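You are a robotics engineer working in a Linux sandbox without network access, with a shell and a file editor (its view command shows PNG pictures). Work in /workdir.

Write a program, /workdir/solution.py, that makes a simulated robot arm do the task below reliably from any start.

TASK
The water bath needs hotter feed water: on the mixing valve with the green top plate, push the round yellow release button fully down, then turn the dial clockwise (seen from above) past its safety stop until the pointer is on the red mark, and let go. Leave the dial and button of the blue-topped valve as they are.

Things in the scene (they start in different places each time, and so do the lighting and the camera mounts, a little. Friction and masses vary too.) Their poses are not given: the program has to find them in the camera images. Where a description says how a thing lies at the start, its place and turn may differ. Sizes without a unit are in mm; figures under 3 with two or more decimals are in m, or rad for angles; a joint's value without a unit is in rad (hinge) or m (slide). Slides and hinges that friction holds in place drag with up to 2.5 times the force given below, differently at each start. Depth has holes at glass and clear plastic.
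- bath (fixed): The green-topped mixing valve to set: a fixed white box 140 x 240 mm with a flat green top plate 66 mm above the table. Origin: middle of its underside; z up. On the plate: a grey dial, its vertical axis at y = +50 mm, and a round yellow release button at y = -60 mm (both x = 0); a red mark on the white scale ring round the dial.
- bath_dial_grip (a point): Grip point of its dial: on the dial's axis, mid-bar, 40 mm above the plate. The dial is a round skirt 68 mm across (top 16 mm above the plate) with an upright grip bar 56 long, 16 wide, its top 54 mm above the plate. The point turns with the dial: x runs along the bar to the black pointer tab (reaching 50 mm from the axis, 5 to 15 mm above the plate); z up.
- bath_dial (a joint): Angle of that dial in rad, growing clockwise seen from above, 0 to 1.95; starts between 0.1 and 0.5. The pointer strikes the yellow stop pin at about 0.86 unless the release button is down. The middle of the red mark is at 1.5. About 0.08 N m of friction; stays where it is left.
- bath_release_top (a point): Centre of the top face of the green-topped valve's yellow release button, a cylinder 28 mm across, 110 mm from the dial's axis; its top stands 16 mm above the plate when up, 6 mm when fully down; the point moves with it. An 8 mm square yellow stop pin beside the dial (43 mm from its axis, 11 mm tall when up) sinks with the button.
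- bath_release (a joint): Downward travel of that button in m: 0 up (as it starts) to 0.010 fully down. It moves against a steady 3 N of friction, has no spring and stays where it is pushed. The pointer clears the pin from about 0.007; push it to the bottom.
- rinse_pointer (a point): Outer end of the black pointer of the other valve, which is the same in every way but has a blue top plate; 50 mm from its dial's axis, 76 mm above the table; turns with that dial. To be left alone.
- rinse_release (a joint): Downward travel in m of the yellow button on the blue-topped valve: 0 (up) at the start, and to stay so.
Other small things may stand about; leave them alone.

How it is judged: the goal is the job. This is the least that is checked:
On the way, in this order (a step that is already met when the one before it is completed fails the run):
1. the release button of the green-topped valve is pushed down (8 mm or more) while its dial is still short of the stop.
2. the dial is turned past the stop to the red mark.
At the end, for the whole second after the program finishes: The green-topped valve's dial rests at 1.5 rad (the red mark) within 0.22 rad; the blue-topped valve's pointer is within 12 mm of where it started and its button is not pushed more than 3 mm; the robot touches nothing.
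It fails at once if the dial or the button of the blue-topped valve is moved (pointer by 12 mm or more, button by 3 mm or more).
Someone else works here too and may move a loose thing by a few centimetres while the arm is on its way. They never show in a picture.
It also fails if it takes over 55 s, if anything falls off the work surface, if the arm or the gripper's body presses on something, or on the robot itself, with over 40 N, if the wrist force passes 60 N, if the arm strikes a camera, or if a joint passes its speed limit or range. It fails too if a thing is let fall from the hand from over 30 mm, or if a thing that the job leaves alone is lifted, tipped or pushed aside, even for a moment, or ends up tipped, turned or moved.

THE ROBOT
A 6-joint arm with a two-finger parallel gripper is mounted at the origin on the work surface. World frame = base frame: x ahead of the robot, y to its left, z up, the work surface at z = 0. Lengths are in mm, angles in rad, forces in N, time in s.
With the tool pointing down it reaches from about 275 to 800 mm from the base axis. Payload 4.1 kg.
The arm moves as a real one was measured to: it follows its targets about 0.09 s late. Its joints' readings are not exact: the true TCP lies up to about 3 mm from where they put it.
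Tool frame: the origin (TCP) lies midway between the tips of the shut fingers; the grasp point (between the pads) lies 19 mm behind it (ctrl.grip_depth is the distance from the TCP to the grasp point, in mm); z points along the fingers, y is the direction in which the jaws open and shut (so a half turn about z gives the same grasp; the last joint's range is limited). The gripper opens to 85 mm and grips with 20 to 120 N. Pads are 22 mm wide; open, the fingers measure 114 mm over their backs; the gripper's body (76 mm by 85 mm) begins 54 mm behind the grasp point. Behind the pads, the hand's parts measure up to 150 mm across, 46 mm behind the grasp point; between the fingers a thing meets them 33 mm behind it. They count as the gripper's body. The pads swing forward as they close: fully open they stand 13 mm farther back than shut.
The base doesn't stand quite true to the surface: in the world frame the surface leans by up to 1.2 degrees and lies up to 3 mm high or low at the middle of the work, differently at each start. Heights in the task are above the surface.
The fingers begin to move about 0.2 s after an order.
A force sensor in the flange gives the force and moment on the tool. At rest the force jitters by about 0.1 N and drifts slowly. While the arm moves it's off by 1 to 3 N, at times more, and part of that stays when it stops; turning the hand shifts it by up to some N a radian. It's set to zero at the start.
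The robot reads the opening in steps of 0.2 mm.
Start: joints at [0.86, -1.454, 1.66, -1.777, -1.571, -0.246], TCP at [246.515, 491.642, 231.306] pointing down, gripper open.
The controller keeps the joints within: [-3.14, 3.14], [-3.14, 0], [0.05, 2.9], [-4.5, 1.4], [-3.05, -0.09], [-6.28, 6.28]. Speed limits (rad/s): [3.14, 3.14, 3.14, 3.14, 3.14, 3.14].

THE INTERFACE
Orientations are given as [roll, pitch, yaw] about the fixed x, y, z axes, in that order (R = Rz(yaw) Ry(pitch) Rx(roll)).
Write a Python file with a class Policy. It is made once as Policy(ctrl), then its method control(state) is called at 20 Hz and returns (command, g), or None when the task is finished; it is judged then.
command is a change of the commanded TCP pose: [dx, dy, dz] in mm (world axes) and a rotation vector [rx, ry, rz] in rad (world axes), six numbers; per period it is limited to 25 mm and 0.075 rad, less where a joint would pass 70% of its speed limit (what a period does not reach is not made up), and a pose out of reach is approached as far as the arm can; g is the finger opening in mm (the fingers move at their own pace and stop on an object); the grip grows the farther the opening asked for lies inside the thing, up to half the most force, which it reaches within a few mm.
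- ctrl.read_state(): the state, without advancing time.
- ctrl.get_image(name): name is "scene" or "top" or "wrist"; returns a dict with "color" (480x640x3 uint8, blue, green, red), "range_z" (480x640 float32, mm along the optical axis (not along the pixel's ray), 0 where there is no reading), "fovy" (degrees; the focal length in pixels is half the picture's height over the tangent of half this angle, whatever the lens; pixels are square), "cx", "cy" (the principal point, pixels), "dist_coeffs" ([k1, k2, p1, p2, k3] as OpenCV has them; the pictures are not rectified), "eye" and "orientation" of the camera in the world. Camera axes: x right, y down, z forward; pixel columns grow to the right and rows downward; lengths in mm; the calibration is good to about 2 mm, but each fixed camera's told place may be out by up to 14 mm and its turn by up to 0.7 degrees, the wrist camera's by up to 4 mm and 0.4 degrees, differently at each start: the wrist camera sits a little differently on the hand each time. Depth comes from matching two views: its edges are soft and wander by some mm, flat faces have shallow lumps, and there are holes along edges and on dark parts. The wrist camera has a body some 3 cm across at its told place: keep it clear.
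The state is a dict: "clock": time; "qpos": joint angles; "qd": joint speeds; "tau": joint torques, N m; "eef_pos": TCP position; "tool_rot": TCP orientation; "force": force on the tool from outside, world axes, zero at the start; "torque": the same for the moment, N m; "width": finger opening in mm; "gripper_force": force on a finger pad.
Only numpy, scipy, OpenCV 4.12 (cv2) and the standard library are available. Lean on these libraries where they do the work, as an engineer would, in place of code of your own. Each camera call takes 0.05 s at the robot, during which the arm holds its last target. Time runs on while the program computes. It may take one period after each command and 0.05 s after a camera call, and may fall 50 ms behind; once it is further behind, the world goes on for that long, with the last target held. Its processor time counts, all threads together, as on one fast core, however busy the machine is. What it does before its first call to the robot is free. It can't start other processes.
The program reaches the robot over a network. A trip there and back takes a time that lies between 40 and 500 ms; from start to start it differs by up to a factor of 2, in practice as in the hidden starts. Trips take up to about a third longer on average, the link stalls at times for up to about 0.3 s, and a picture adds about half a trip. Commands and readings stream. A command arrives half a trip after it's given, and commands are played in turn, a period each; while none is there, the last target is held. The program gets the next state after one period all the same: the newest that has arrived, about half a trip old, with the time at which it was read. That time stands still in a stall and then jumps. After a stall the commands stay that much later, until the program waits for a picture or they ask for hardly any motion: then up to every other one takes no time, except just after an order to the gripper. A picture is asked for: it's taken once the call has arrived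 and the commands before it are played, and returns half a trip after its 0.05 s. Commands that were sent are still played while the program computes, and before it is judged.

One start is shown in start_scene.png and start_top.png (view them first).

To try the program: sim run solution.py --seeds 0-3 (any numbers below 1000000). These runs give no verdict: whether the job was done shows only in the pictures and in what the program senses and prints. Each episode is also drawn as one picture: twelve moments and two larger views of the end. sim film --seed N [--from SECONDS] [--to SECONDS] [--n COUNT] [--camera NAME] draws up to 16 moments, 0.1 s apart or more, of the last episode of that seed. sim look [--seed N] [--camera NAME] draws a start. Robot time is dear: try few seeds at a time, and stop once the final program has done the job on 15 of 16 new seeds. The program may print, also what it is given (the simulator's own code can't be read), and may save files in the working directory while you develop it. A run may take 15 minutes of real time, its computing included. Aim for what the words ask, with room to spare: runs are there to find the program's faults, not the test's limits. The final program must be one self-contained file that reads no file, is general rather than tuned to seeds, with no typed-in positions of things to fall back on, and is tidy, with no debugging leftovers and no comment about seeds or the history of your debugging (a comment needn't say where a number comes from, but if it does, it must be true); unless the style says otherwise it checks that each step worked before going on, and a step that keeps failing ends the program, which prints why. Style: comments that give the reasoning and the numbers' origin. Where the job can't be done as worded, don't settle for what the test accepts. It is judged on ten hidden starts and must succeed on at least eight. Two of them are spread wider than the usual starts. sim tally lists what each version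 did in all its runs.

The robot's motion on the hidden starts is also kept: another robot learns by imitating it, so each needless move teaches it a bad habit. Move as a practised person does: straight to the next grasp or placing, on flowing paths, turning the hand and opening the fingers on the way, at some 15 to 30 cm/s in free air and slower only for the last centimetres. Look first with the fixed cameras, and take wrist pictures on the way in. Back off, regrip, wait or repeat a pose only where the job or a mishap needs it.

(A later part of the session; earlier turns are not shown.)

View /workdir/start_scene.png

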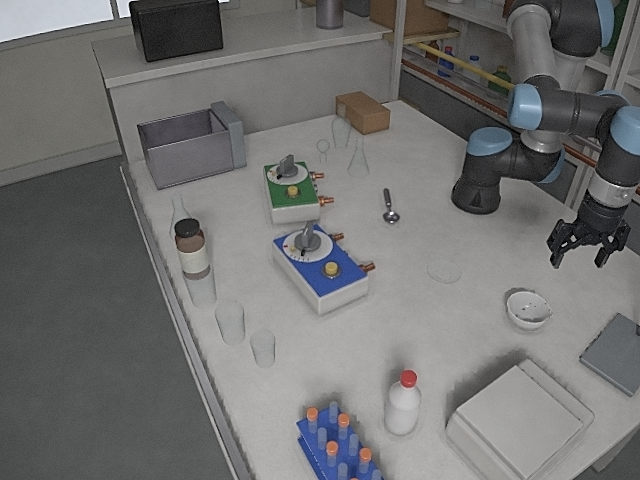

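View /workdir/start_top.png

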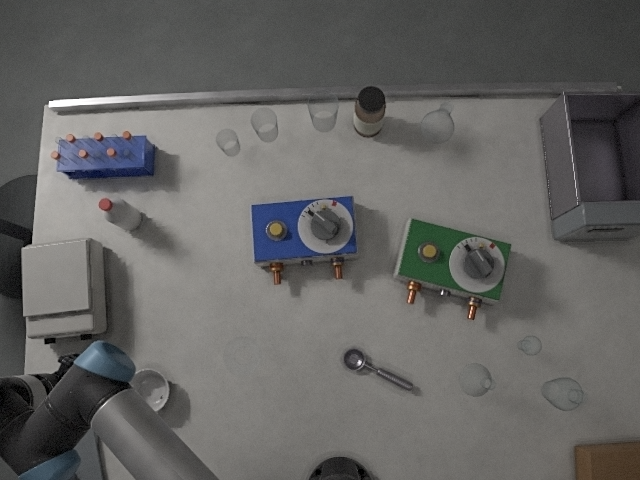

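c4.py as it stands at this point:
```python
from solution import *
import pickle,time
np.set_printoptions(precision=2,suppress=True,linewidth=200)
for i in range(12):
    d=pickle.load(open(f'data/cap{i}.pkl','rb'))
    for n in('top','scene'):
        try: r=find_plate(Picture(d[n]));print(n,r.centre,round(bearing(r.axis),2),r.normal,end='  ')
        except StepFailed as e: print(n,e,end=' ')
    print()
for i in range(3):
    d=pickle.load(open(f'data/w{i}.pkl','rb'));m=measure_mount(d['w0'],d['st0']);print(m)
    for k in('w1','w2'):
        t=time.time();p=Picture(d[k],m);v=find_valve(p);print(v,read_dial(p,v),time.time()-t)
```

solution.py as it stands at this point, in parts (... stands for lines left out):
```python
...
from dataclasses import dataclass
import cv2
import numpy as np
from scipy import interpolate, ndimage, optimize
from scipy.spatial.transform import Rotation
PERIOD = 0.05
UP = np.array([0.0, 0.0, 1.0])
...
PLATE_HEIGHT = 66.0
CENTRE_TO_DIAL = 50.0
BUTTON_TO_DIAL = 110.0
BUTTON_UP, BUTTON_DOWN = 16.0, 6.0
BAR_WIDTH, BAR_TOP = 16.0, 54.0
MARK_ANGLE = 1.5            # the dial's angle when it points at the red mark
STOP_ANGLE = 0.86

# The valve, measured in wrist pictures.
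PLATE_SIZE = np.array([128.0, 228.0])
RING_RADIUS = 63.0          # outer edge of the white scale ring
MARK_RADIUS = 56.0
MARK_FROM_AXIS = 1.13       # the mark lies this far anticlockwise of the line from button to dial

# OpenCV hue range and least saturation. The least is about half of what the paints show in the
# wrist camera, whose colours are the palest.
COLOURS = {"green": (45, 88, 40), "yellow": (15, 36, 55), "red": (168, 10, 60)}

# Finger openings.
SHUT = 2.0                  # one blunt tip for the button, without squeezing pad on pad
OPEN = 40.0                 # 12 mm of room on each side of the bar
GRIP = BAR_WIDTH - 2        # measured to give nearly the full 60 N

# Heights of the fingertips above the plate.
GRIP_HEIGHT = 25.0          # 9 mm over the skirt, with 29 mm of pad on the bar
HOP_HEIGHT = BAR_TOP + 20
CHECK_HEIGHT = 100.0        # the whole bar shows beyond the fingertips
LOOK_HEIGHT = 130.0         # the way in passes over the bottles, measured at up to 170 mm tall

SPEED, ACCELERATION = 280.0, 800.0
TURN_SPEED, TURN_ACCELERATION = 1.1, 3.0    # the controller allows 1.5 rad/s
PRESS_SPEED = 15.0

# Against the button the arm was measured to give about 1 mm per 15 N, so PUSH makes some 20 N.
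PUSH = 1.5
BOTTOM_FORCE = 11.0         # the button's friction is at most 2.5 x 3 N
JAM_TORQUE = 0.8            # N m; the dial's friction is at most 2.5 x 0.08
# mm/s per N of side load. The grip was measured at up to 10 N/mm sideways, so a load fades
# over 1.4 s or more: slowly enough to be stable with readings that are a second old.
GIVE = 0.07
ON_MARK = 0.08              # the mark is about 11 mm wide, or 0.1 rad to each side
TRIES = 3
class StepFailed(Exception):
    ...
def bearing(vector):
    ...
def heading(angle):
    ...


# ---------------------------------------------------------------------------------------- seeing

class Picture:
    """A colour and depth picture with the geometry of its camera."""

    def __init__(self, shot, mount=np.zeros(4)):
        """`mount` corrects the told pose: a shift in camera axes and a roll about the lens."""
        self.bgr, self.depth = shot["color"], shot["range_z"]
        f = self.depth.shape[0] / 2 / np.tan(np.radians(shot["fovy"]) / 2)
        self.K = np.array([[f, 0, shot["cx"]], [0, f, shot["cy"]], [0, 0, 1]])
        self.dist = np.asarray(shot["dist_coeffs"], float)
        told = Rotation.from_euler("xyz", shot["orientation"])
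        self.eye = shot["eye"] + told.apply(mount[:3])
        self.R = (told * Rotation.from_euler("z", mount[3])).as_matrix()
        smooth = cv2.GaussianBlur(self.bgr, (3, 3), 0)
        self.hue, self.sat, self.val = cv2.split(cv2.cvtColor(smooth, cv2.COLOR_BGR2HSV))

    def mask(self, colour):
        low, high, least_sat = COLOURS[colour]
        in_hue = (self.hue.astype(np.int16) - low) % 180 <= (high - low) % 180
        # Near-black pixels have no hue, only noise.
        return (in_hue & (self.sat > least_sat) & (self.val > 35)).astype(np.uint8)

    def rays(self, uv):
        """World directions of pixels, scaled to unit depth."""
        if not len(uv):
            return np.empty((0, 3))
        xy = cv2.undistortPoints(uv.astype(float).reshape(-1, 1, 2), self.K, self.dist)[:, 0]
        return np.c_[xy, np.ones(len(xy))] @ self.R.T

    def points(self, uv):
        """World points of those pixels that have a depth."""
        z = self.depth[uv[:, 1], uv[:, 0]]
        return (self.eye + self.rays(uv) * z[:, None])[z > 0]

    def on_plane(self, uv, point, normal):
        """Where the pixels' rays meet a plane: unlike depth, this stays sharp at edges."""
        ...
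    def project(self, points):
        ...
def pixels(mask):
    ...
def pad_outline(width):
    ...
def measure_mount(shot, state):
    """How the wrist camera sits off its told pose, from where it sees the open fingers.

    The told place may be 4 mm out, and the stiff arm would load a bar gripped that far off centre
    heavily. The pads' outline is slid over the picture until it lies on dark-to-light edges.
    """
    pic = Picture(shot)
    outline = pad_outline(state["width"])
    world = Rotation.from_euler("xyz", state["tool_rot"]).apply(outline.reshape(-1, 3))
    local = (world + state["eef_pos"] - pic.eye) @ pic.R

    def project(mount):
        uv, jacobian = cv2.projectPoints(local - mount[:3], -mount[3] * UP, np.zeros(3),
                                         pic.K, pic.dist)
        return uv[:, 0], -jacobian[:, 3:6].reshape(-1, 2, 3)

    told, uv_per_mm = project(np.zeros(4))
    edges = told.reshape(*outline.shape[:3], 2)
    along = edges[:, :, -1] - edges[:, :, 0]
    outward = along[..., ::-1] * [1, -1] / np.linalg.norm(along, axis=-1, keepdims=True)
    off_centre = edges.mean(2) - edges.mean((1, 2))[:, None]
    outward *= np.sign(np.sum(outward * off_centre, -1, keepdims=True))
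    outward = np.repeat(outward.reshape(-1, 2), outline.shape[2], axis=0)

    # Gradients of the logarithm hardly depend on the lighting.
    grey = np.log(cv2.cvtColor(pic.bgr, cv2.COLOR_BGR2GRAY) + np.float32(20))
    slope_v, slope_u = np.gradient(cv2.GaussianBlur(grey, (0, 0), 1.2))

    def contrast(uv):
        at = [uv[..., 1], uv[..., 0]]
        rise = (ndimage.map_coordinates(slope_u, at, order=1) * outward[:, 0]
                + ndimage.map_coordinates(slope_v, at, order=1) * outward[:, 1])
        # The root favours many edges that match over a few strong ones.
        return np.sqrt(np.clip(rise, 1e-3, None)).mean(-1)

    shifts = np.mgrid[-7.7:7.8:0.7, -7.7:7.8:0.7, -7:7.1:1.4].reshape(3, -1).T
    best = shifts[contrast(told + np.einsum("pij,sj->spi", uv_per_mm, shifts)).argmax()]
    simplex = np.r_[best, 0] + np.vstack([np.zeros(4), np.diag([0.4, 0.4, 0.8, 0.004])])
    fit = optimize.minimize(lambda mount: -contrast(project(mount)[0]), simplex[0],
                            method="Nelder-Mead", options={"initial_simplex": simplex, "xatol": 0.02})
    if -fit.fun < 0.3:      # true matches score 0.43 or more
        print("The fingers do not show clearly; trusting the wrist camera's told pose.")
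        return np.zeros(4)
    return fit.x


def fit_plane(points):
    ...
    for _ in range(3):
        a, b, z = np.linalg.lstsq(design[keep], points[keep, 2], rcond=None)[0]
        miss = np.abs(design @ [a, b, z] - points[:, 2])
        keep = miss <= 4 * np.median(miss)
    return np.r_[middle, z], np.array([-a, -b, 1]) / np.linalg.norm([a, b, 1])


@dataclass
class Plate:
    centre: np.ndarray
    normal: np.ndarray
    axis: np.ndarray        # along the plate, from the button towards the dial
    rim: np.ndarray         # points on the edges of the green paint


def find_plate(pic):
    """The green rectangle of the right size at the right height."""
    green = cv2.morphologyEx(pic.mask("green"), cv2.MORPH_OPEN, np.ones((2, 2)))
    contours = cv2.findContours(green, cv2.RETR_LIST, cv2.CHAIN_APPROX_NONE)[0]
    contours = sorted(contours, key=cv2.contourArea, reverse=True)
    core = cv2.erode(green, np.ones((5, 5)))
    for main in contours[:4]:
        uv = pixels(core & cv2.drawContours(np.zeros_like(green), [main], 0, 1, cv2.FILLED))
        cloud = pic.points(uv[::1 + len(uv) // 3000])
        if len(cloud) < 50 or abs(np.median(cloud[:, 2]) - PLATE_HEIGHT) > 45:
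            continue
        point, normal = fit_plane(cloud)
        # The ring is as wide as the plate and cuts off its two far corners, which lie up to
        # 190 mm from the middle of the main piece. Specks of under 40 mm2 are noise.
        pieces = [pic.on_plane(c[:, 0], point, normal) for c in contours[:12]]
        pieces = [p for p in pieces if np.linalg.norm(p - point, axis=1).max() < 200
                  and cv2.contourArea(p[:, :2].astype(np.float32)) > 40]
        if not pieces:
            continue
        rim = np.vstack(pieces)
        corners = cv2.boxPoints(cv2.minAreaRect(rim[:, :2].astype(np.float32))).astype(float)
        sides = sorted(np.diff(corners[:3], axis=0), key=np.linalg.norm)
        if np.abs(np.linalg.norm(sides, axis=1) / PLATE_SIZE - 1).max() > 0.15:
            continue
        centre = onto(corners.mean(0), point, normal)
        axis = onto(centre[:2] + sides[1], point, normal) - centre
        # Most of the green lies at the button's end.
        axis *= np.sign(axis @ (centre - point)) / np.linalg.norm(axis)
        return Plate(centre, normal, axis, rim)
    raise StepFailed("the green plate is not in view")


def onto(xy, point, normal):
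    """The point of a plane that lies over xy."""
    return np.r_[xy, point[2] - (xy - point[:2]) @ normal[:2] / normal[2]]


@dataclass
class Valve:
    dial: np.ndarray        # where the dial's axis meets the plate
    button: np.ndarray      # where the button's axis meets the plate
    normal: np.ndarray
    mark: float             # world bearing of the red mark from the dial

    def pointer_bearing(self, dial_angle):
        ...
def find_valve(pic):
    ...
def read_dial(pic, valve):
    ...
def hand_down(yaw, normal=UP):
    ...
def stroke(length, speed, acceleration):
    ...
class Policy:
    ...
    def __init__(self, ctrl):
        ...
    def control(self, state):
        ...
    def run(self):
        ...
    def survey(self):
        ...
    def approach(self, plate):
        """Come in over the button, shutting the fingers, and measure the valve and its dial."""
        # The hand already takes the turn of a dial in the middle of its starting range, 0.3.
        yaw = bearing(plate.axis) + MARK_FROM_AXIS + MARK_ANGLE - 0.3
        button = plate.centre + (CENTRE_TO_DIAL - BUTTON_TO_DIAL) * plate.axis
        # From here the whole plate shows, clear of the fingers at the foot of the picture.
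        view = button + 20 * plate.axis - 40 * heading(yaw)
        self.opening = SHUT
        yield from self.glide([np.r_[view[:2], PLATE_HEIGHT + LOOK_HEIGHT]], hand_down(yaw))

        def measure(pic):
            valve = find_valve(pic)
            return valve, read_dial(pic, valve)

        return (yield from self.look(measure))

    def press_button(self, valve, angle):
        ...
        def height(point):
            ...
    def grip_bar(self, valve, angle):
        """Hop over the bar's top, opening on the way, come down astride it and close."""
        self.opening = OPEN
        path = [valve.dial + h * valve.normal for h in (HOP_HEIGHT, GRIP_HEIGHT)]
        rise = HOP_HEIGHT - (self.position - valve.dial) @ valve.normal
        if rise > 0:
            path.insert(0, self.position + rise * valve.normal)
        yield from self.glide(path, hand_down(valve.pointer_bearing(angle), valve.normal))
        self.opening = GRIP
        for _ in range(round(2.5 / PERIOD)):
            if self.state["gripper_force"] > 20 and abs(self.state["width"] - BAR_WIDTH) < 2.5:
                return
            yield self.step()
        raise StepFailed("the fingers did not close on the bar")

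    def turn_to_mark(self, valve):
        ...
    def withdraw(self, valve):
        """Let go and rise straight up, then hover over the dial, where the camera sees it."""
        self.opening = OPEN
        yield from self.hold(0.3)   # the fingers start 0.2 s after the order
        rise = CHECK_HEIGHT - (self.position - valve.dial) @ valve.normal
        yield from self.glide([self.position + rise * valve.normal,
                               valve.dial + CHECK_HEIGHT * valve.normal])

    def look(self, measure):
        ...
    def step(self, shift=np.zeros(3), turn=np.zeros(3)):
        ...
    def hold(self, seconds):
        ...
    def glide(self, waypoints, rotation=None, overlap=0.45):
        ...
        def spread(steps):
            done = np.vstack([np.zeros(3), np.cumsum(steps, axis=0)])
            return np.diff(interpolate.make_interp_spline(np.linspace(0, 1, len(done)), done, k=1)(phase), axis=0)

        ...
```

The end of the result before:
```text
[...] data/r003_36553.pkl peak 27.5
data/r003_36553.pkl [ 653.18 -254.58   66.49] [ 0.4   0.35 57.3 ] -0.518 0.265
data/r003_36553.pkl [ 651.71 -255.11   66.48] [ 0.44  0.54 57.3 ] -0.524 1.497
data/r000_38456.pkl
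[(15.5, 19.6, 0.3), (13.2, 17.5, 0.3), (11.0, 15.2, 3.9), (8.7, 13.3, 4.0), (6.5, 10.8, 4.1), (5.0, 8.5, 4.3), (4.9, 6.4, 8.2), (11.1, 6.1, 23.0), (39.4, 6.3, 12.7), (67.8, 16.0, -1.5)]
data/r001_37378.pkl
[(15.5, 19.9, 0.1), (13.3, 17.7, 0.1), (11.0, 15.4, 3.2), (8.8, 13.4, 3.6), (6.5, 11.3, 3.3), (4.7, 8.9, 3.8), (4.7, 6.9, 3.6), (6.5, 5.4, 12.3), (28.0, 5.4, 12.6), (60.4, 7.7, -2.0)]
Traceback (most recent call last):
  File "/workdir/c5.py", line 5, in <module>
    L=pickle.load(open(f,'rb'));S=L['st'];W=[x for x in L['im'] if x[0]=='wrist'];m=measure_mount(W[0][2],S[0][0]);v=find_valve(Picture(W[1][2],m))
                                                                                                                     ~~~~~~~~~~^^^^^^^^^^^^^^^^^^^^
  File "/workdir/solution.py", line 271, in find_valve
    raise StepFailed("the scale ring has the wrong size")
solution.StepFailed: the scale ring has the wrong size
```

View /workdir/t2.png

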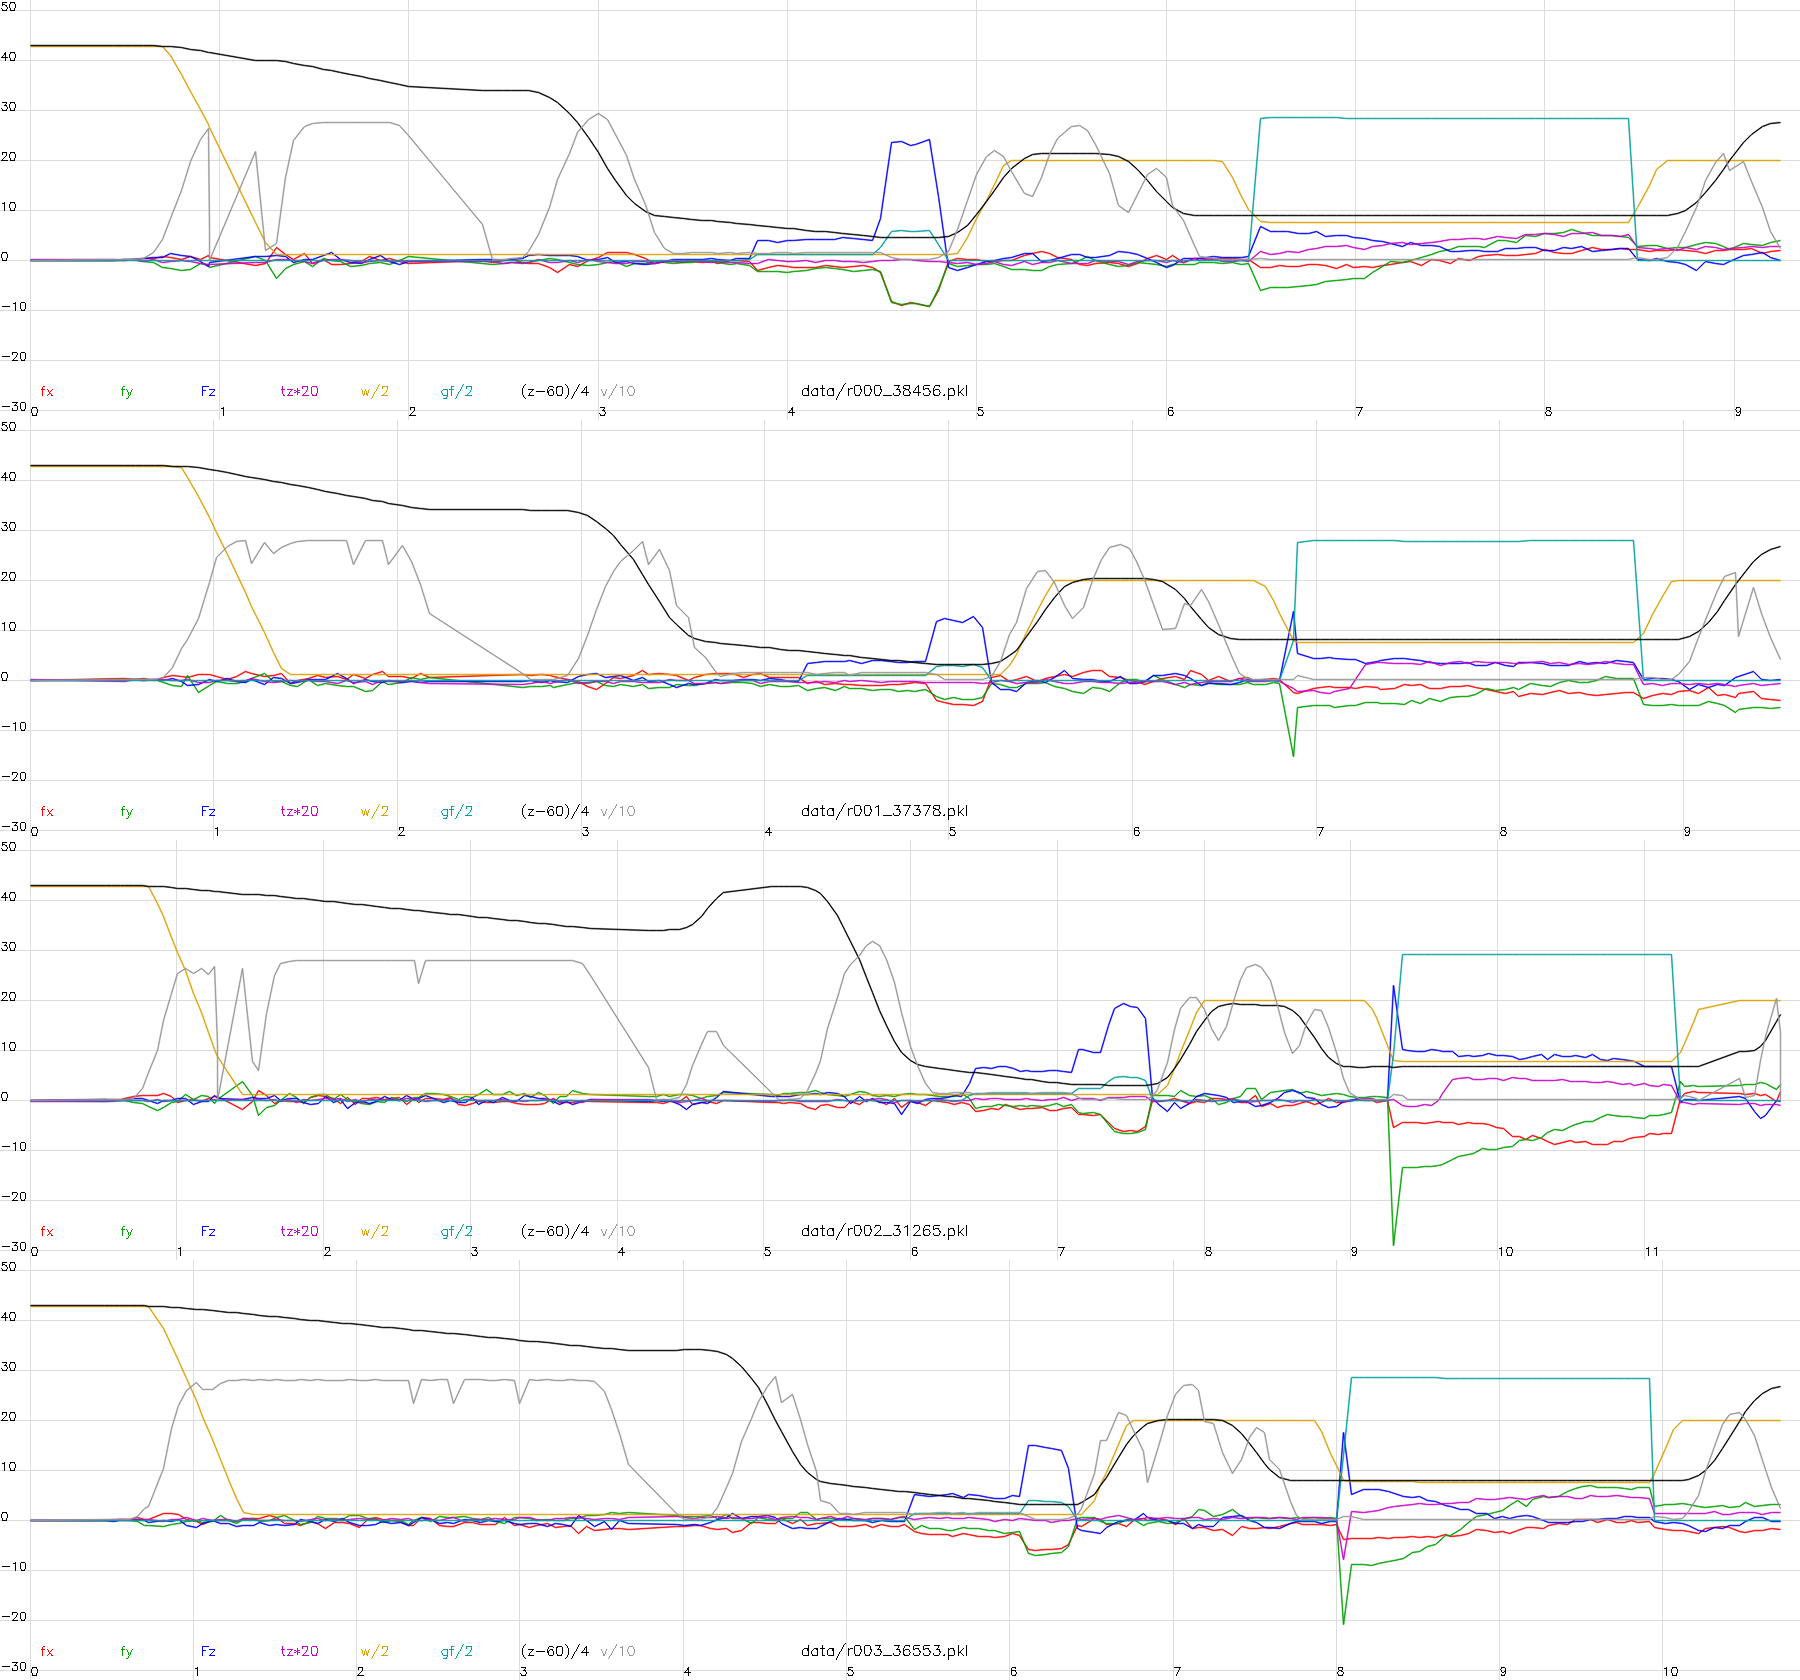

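```bash
cd /workdir; cat > c8.py <<'E'
import pickle,sys,glob
from solution import *
o=[]
for f,k in(('r002_31265',1),('r001_37378',2),('r001_37378',1)):
    L=pickle.load(open(f'data/{f}.pkl','rb'));W=[x for x in L['im'] if x[0]=='wrist'];p=Picture(W[k][2])
    o.append(np.hstack([p.bgr,cv2.cvtColor(p.mask('green')*255,8),cv2.applyColorMap(np.clip(p.sat*2.,0,255).astype('u1'),cv2.COLORMAP_TURBO)]))
cv2.imwrite('t.png',np.vstack(o))
E
python3 c8.py
```

View /workdir/t.png

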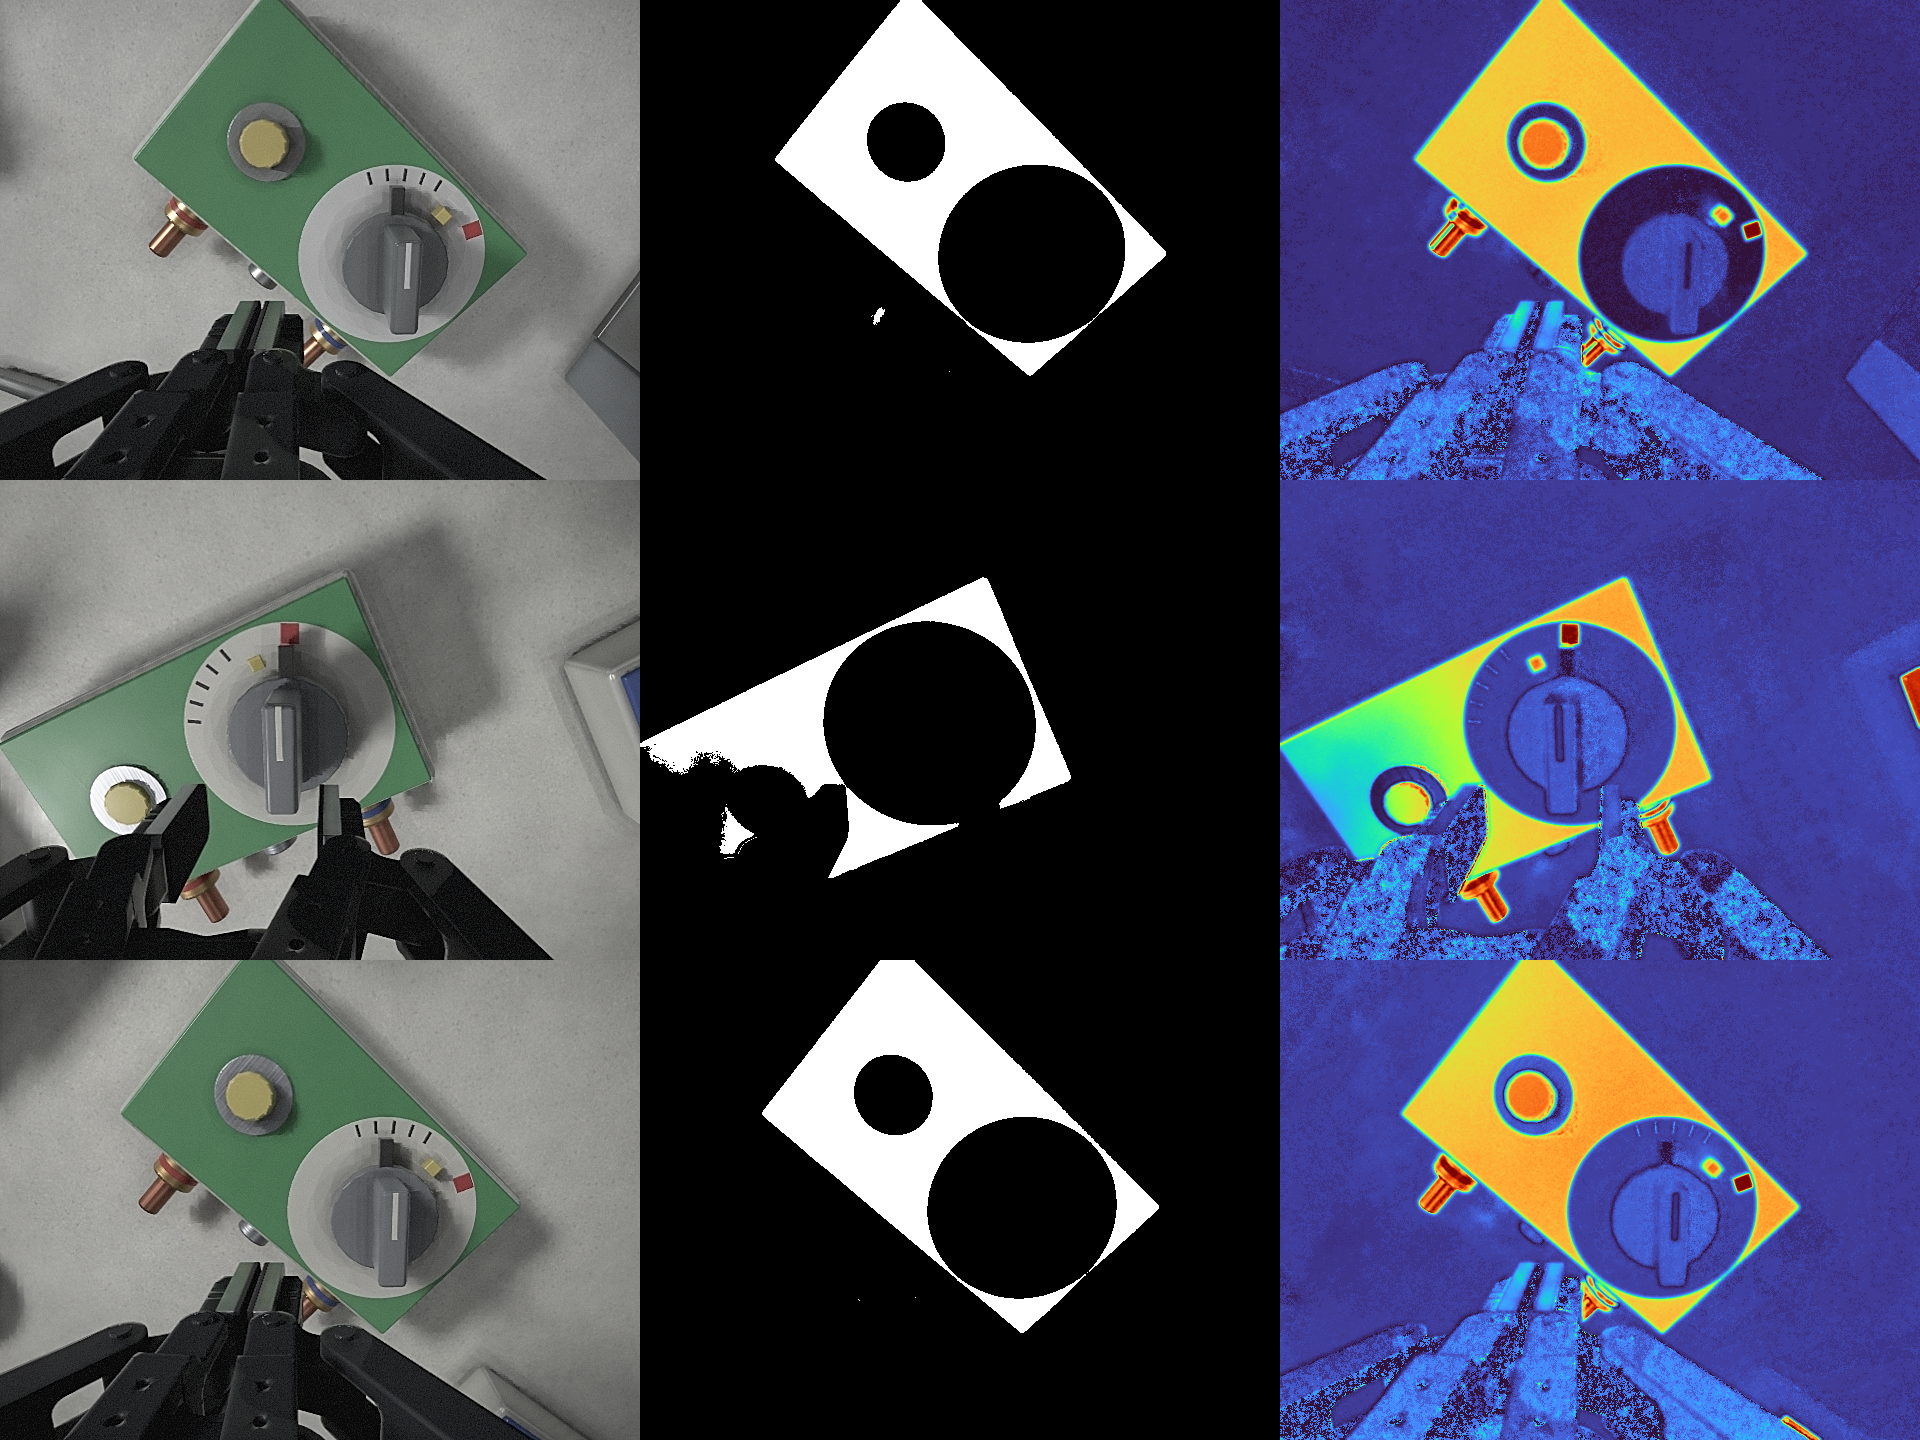

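```bash
cd /workdir; cat > ed2.py <<'E'
s=open('solution.py').read()
def rep(a,b):
    global s
    assert s.count(a)==1,a
    s=s.replace(a,b)
a=s.index('# OpenCV hue range');b=s.index('# Finger openings')
s=s[:a]+'''# OpenCV hue ranges of the paints; red's wraps round.
HUES = {"green": (45, 88), "yellow": (15, 36), "red": (168, 10)}

'''+s[b:]
a=s.index('    def mask(');b=s.index('    def rays(')
s=s[:a]+'''    def mask(self, colour):
        """Pixels that have the paint's hue and nearly half its strength or more.

        Strength is chroma, not saturation: glare adds white, which leaves the chroma alone.
        """
        low, high = HUES[colour]
        in_hue = (self.hue.astype(np.int16) - low) % 180 <= (high - low) % 180
        chroma = self.sat * (self.val / np.float32(255))
        # The palest paint, the green in the wrist camera, was measured at a saturation of 80.
        # Near-black pixels have no hue, only noise.
        surely = in_hue & (self.sat > 50) & (self.val > 50)
        level = np.median(chroma[surely]) if surely.any() else np.inf
        return (in_hue & (chroma > 0.45 * level)).astype(np.uint8)

'''+s[b:]
a=s.index('        # The ring is as wide');b=s.index('        if not pieces')
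s=s[:a]+'''        # The ring is as wide as the plate and cuts off its two far corners, which lie up to
        # 190 mm from the middle of the main piece. Specks of under 40 mm2 are noise, and green
        # high above the plate is its reflection in the fingers.
        pieces = []
        for contour in contours[:12]:
            piece = pic.on_plane(contour[:, 0], point, normal)
            heights = (pic.points(contour[:, 0]) - point) @ normal
            if (np.linalg.norm(piece - point, axis=1).max() < 200
                    and cv2.contourArea(piece[:, :2].astype(np.float32)) > 40
                    and np.sum(heights < 40) > len(heights) / 2):
                pieces.append(piece)
'''+s[b:]
open('solution.py','w').write(s)
E
python3 ed2.py; python3 c4.py 2>&1| head -12
cat > c9.py <<'E'
import pickle,sys,glob
from solution import *
np.set_printoptions(precision=2,suppress=True,linewidth=200)
Ls=[pickle.load(open(f,'rb')) for f in sorted(glob.glob('old/r*')+glob.glob('data/r*'))]
def tilt(sh,t):
    sh=dict(sh);sh['orientation']=(Rotation.from_euler('xyz',sh['orientation'])*Rotation.from_rotvec(np.radians([*t,0]))).as_euler('xyz');return sh
def res(t,pr=False):
    o=[];M=[]
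    for L in Ls:
        S=L['st'];W=[tilt(x[2],t) for x in L['im'] if x[0]=='wrist'];m=measure_mount(W[0],S[0][0]);M.append(m[:3])
        v=find_valve(Picture(W[1],m));v2=find_valve(Picture(W[-1],m))
        k=[i for i,s in enumerate(S) if s[0]['gripper_force']>50][2];R=Rotation.from_matrix(S[k][2]).inv()
        e=R.apply(v.dial-S[k][0]['eef_pos']);ec=R.apply(v.dial-S[k][1]);o.append(np.r_[R.apply(v2.dial-v.dial)[:2]])
        if pr: print(o[-1],'dial-tcp',e[:2],ec[:2],'F',R.apply(S[k][0]['force']-S[k-8][0]['force']),round(read_dial(Picture(W[1],m),v),3))
    print(t,np.mean(o,0),np.std(o,0),np.mean(M,0))
res((0,0),1)
for t in[(.4,0),(0,.4),(0,-.4),(-.4,0)]:res(t)
E
python3 c9.py
```

```text
top [607.48 126.21  74.11] -1.91 [ 0.01 -0.02  1.  ]  scene [589.51 132.93  72.49] -1.92 [ 0.   -0.03  1.  ]  
top [ 578.2  -267.44   76.87] -1.32 [-0.03  0.01  1.  ]  scene [ 584.09 -253.48   55.58] -1.3 [-0.06 -0.01  1.  ]  
top [540.58 270.98  79.42] -1.6 [-0.03 -0.01  1.  ]  scene [525.52 286.72  54.07] -1.61 [-0.01 -0.05  1.  ]  
top [536.69 241.86  63.53] -1.55 [ 0.03 -0.    1.  ]  scene [541.95 249.43  74.84] -1.52 [-0.02  0.01  1.  ]  
top [ 530.67 -284.48   58.11] -1.31 [ 0.01 -0.02  1.  ]  scene [ 549.38 -290.5    50.06] -1.33 [-0.01 -0.04  1.  ]  
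top [ 591.54 -270.1    50.35] -1.93 [0.01 0.   1.  ]  scene [ 607.74 -258.39   69.91] -1.92 [ 0.   -0.03  1.  ]  
top [446.52 225.32  71.79] -1.25 [-0.    0.02  1.  ]  scene [465.03 238.34  70.31] -1.23 [0.   0.02 1.  ]  
top [ 604.28 -262.78   67.72] -1.85 [-0.03  0.    1.  ]  scene [ 595.75 -236.65   64.27] -1.86 [ 0.01 -0.03  1.  ]  
top [553.73 277.82  68.35] -1.44 [-0.01  0.02  1.  ]  scene [565.44 289.58  63.95] -1.45 [-0.01 -0.01  1.  ]  
top [ 664.73 -200.42   67.61] -1.67 [0.03 0.01 1.  ]  scene [ 649.17 -186.08   57.14] -1.67 [ 0.06 -0.01  1.  ]  
top [531.12 155.9   59.93] -1.84 [ 0.01 -0.    1.  ]  scene [532.38 172.31  64.74] -1.85 [-0.   -0.03  1.  ]  
top [506.54 290.04  60.37] -1.56 [-0.  0.  1.]  scene [521.32 290.72  61.88] -1.58 [-0.02  0.    1.  ]  
[-0.64 -0.54] dial-tcp [-0.06  0.3 ] [-0.01  0.15] F [-1.44 -5.09 -5.31] 0.152
[-1.45 -0.35] dial-tcp [-0.06  0.51] [0.  0.2] F [-2.06 -4.52 -4.31] 0.311
[-0.3  -2.27] dial-tcp [0.21 0.96] [0.32 0.21] F [ -4.92 -13.94  -9.49] 0.293
[-1.53 -0.52] dial-tcp [-0.1   0.65] [-0.    0.23] F [-3.1  -9.22 -6.3 ] 0.268
[-0.71 -1.66] dial-tcp [-0.42  1.04] [0.03 0.1 ] F [ 3.24 -8.52 -2.95] 0.369
[-1.02 -0.53] dial-tcp [-0.23  0.36] [-0.09  0.12] F [-0.39 -2.73 -3.08] 0.325
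[-0.72 -0.38] dial-tcp [-0.08  0.27] [-0.06  0.01] F [ 0.99 -7.2  -5.61] 0.157
(0, 0) [-0.91 -0.89] [0.42 0.7 ] [-0.91 -2.06  0.84]
(0.4, 0) [-1.64 -0.16] [0.4  0.67] [-0.89 -1.08  0.61]
(0, 0.4) [-1.76 -1.52] [0.42 0.7 ] [-2.01 -2.11  0.53]
(0, -0.4) [-0.04 -0.29] [0.42 0.72] [ 0.2  -1.99  1.18]
(-0.4, 0) [-0.16 -1.66] [0.45 0.74] [-0.9  -3.01  1.08]
```

```bash
cd /workdir; cat > ed3.py <<'E'
s=open('solution.py').read()
def rep(a,b):
    global s
    assert s.count(a)==1,a
    s=s.replace(a,b)
rep('''mount=np.zeros(4)):
        """`mount` corrects the told pose: a shift in camera axes and a roll about the lens."""''','''mount=np.zeros(6)):
        """`mount` corrects the told pose: a shift and a rotation vector, both in camera axes."""''')
rep('Rotation.from_euler("z", mount[3])','Rotation.from_rotvec(mount[3:])')
rep('''    def project(mount):
        uv, jacobian = cv2.projectPoints(local - mount[:3], -mount[3] * UP, np.zeros(3),
                                         pic.K, pic.dist)
''','''    # Only the shift and the roll about the lens are fitted: so close up, a tilt looks like a shift.
    def as_mount(fitted):
        return np.r_[fitted[:3], 0, WRIST_CAMERA_TILT, fitted[3]]

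    def project(fitted):
        mount = as_mount(fitted)
        uv, jacobian = cv2.projectPoints(local - mount[:3], -mount[3:], np.zeros(3), pic.K, pic.dist)
''')
rep("lambda mount: -contrast(project(mount)[0])","lambda fitted: -contrast(project(fitted)[0])")
rep('''        return np.zeros(4)
    return fit.x''','''        return np.zeros(6)
    return as_mount(fit.x)''')
rep("# true matches score 0.43 or more","# good matches were measured at 0.4 to 0.55")
rep('''# OpenCV hue''','''# The wrist camera's steady error about its own y axis: the value that makes pictures of the dial
# from two turns and heights of the hand agree. It is worth about 1 mm at the dial.
WRIST_CAMERA_TILT = -0.008

# OpenCV hue''')
rep('''GRIP = BAR_WIDTH - 2 ''','''NEAR = 23.0                 # 3.5 mm on each side, once the fingers are astride the bar
GRIP = BAR_WIDTH - 2 ''')
rep('''PRESS_SPEED = 15.0
''','''PRESS_SPEED = 15.0
CLOSING_SPEED = 30.0        # for the last millimetres, so that the first pad to land doesn't knock
''')
rep('''        yield from self.glide(path, hand_down(valve.pointer_bearing(angle), valve.normal))
        self.opening = GRIP
        for _ in range(round(2.5 / PERIOD)):
''','''        for command in self.glide(path, hand_down(valve.pointer_bearing(angle), valve.normal)):
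            yield command
            if np.linalg.norm(self.position - valve.dial) < BAR_TOP:
                self.opening = NEAR
        for _ in range(round(2.5 / PERIOD)):
            self.opening = max(self.opening - CLOSING_SPEED * PERIOD, GRIP)
''')
rep('''            return np.diff(interpolate.make_interp_spline(np.linspace(0, 1, len(done)), done, k=1)(phase), axis=0)
''','''            along = interpolate.make_interp_spline(np.linspace(0, 1, len(done)), done, k=1)
            return np.diff(along(phase), axis=0)
''')
rep('''        self.opening = OPEN
        yield from self.hold(0.3)''','''        self.opening = OPEN
        yield from self.hold(0.3)''')
rep('''def onto(xy, point, normal):
    """The point of a plane that lies over xy."""
    return np.r_[xy, point[2] - (xy - point[:2]) @ normal[:2] / normal[2]]


''','')
rep('''@dataclass
class Plate''','''def onto(xy, point, normal):
    """The point of a plane that lies over xy."""
    return np.r_[xy, point[2] - (xy - point[:2]) @ normal[:2] / normal[2]]


@dataclass
class Plate''')
rep("button + 20 * plate.axis - 40 * heading(yaw)","button + 20 * plate.axis - 35 * heading(yaw)")
open('solution.py','w').write(s)
E
python3 ed3.py; python3 c9.py | head -8; mv data/r*.pkl old/
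cat solution.py dbg_tail.py > dbg.py; sim run dbg.py --seeds 20-23; python3 pl.py data/r*.pkl
```

View /workdir/t.png

```text
[0.28 0.23] dial-tcp [-0.24 -0.72] [-0.19 -0.87] F [-1.44 -5.09 -5.31] 0.152
[-0.47  0.26] dial-tcp [-0.37 -0.5 ] [-0.31 -0.81] F [-2.06 -4.52 -4.31] 0.311
[ 0.73 -1.55] dial-tcp [-0.14 -0.1 ] [-0.02 -0.86] F [ -4.92 -13.94  -9.49] 0.294
[-0.56  0.26] dial-tcp [-0.3  -0.48] [-0.2  -0.91] F [-3.1  -9.22 -6.3 ] 0.268
[ 0.37 -1.  ] dial-tcp [-0.92 -0.1 ] [-0.46 -1.04] F [ 3.24 -8.52 -2.95] 0.369
[ 0.06 -0.04] dial-tcp [-0.78 -0.55] [-0.63 -0.79] F [-0.39 -2.73 -3.08] 0.325
[0.12 0.55] dial-tcp [-0.18 -0.95] [-0.16 -1.2 ] F [ 0.99 -7.2  -5.61] 0.157
(0, 0) [ 0.07 -0.19] [0.43 0.72] [ 0.33 -2.    1.25]
seed 20: ran (12.54 s)
  peaks (forces smoothed over 0.04 s; joint_speed as a share of its limit): {'wrist_N': 16.71, 'joint_speed': 0.33}
  printed:
    Done: the dial reads 1.50 rad.
    data/r002_35120.pkl
seed 21: ran (12.15 s, 0.05 s of it while the program computed)
  peaks (forces smoothed over 0.04 s; joint_speed as a share of its limit): {'wrist_N': 17.76, 'joint_speed': 0.33}
  printed:
    Done: the dial reads 1.52 rad.
    data/r003_38697.pkl
seed 22: ran (12.56 s)
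  peaks (forces smoothed over 0.04 s; joint_speed as a share of its limit): {'wrist_N': 26.87, 'joint_speed': 0.34}
  printed:
    Done: the dial reads 1.50 rad.
    data/r001_34240.pkl
seed 23: ran (11.7 s)
  peaks (forces smoothed over 0.04 s; joint_speed as a share of its limit): {'wrist_N': 15.84, 'joint_speed': 0.33}
  printed:
    Done: the dial reads 1.49 rad.
    data/r000_34625.pkl
seed 20 drawn, picture: /workdir/pics/film_26_20.png
seed 21 drawn, picture: /workdir/pics/film_26_21.png
seed 22 drawn, picture: /workdir/pics/film_26_22.png
seed 23 drawn, picture: /workdir/pics/film_26_23.png
4 run
data/r000_34625.pkl peak 18.3
data/r000_34625.pkl [605.68  57.19  69.64] [-0.25  0.19 57.3 ] -1.071 0.305
data/r000_34625.pkl [605.63  57.9   69.81] [-0.73  0.06 57.3 ] -1.069 1.497
data/r001_34240.pkl peak 28.2
data/r001_34240.pkl [ 490.21 -281.41   67.24] [ 0.38  0.05 57.3 ] -0.644 0.348
data/r001_34240.pkl [ 489.5  -281.75   67.42] [-0.    0.16 57.3 ] -0.646 1.495
data/r002_35120.pkl peak 17.4
data/r002_35120.pkl [ 619.66 -335.02   72.45] [-0.33  0.55 57.3 ] -0.435 0.299
data/r002_35120.pkl [ 620.06 -334.36   72.86] [-0.77  0.13 57.29] -0.44 1.493
data/r003_38697.pkl peak 18.8
data/r003_38697.pkl [598.23 102.08  66.43] [ 0.87  0.17 57.29] -1.202 0.354
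data/r003_38697.pkl [597.4  102.56  66.71] [ 0.64  0.35 57.3 ] -1.198 1.524
```

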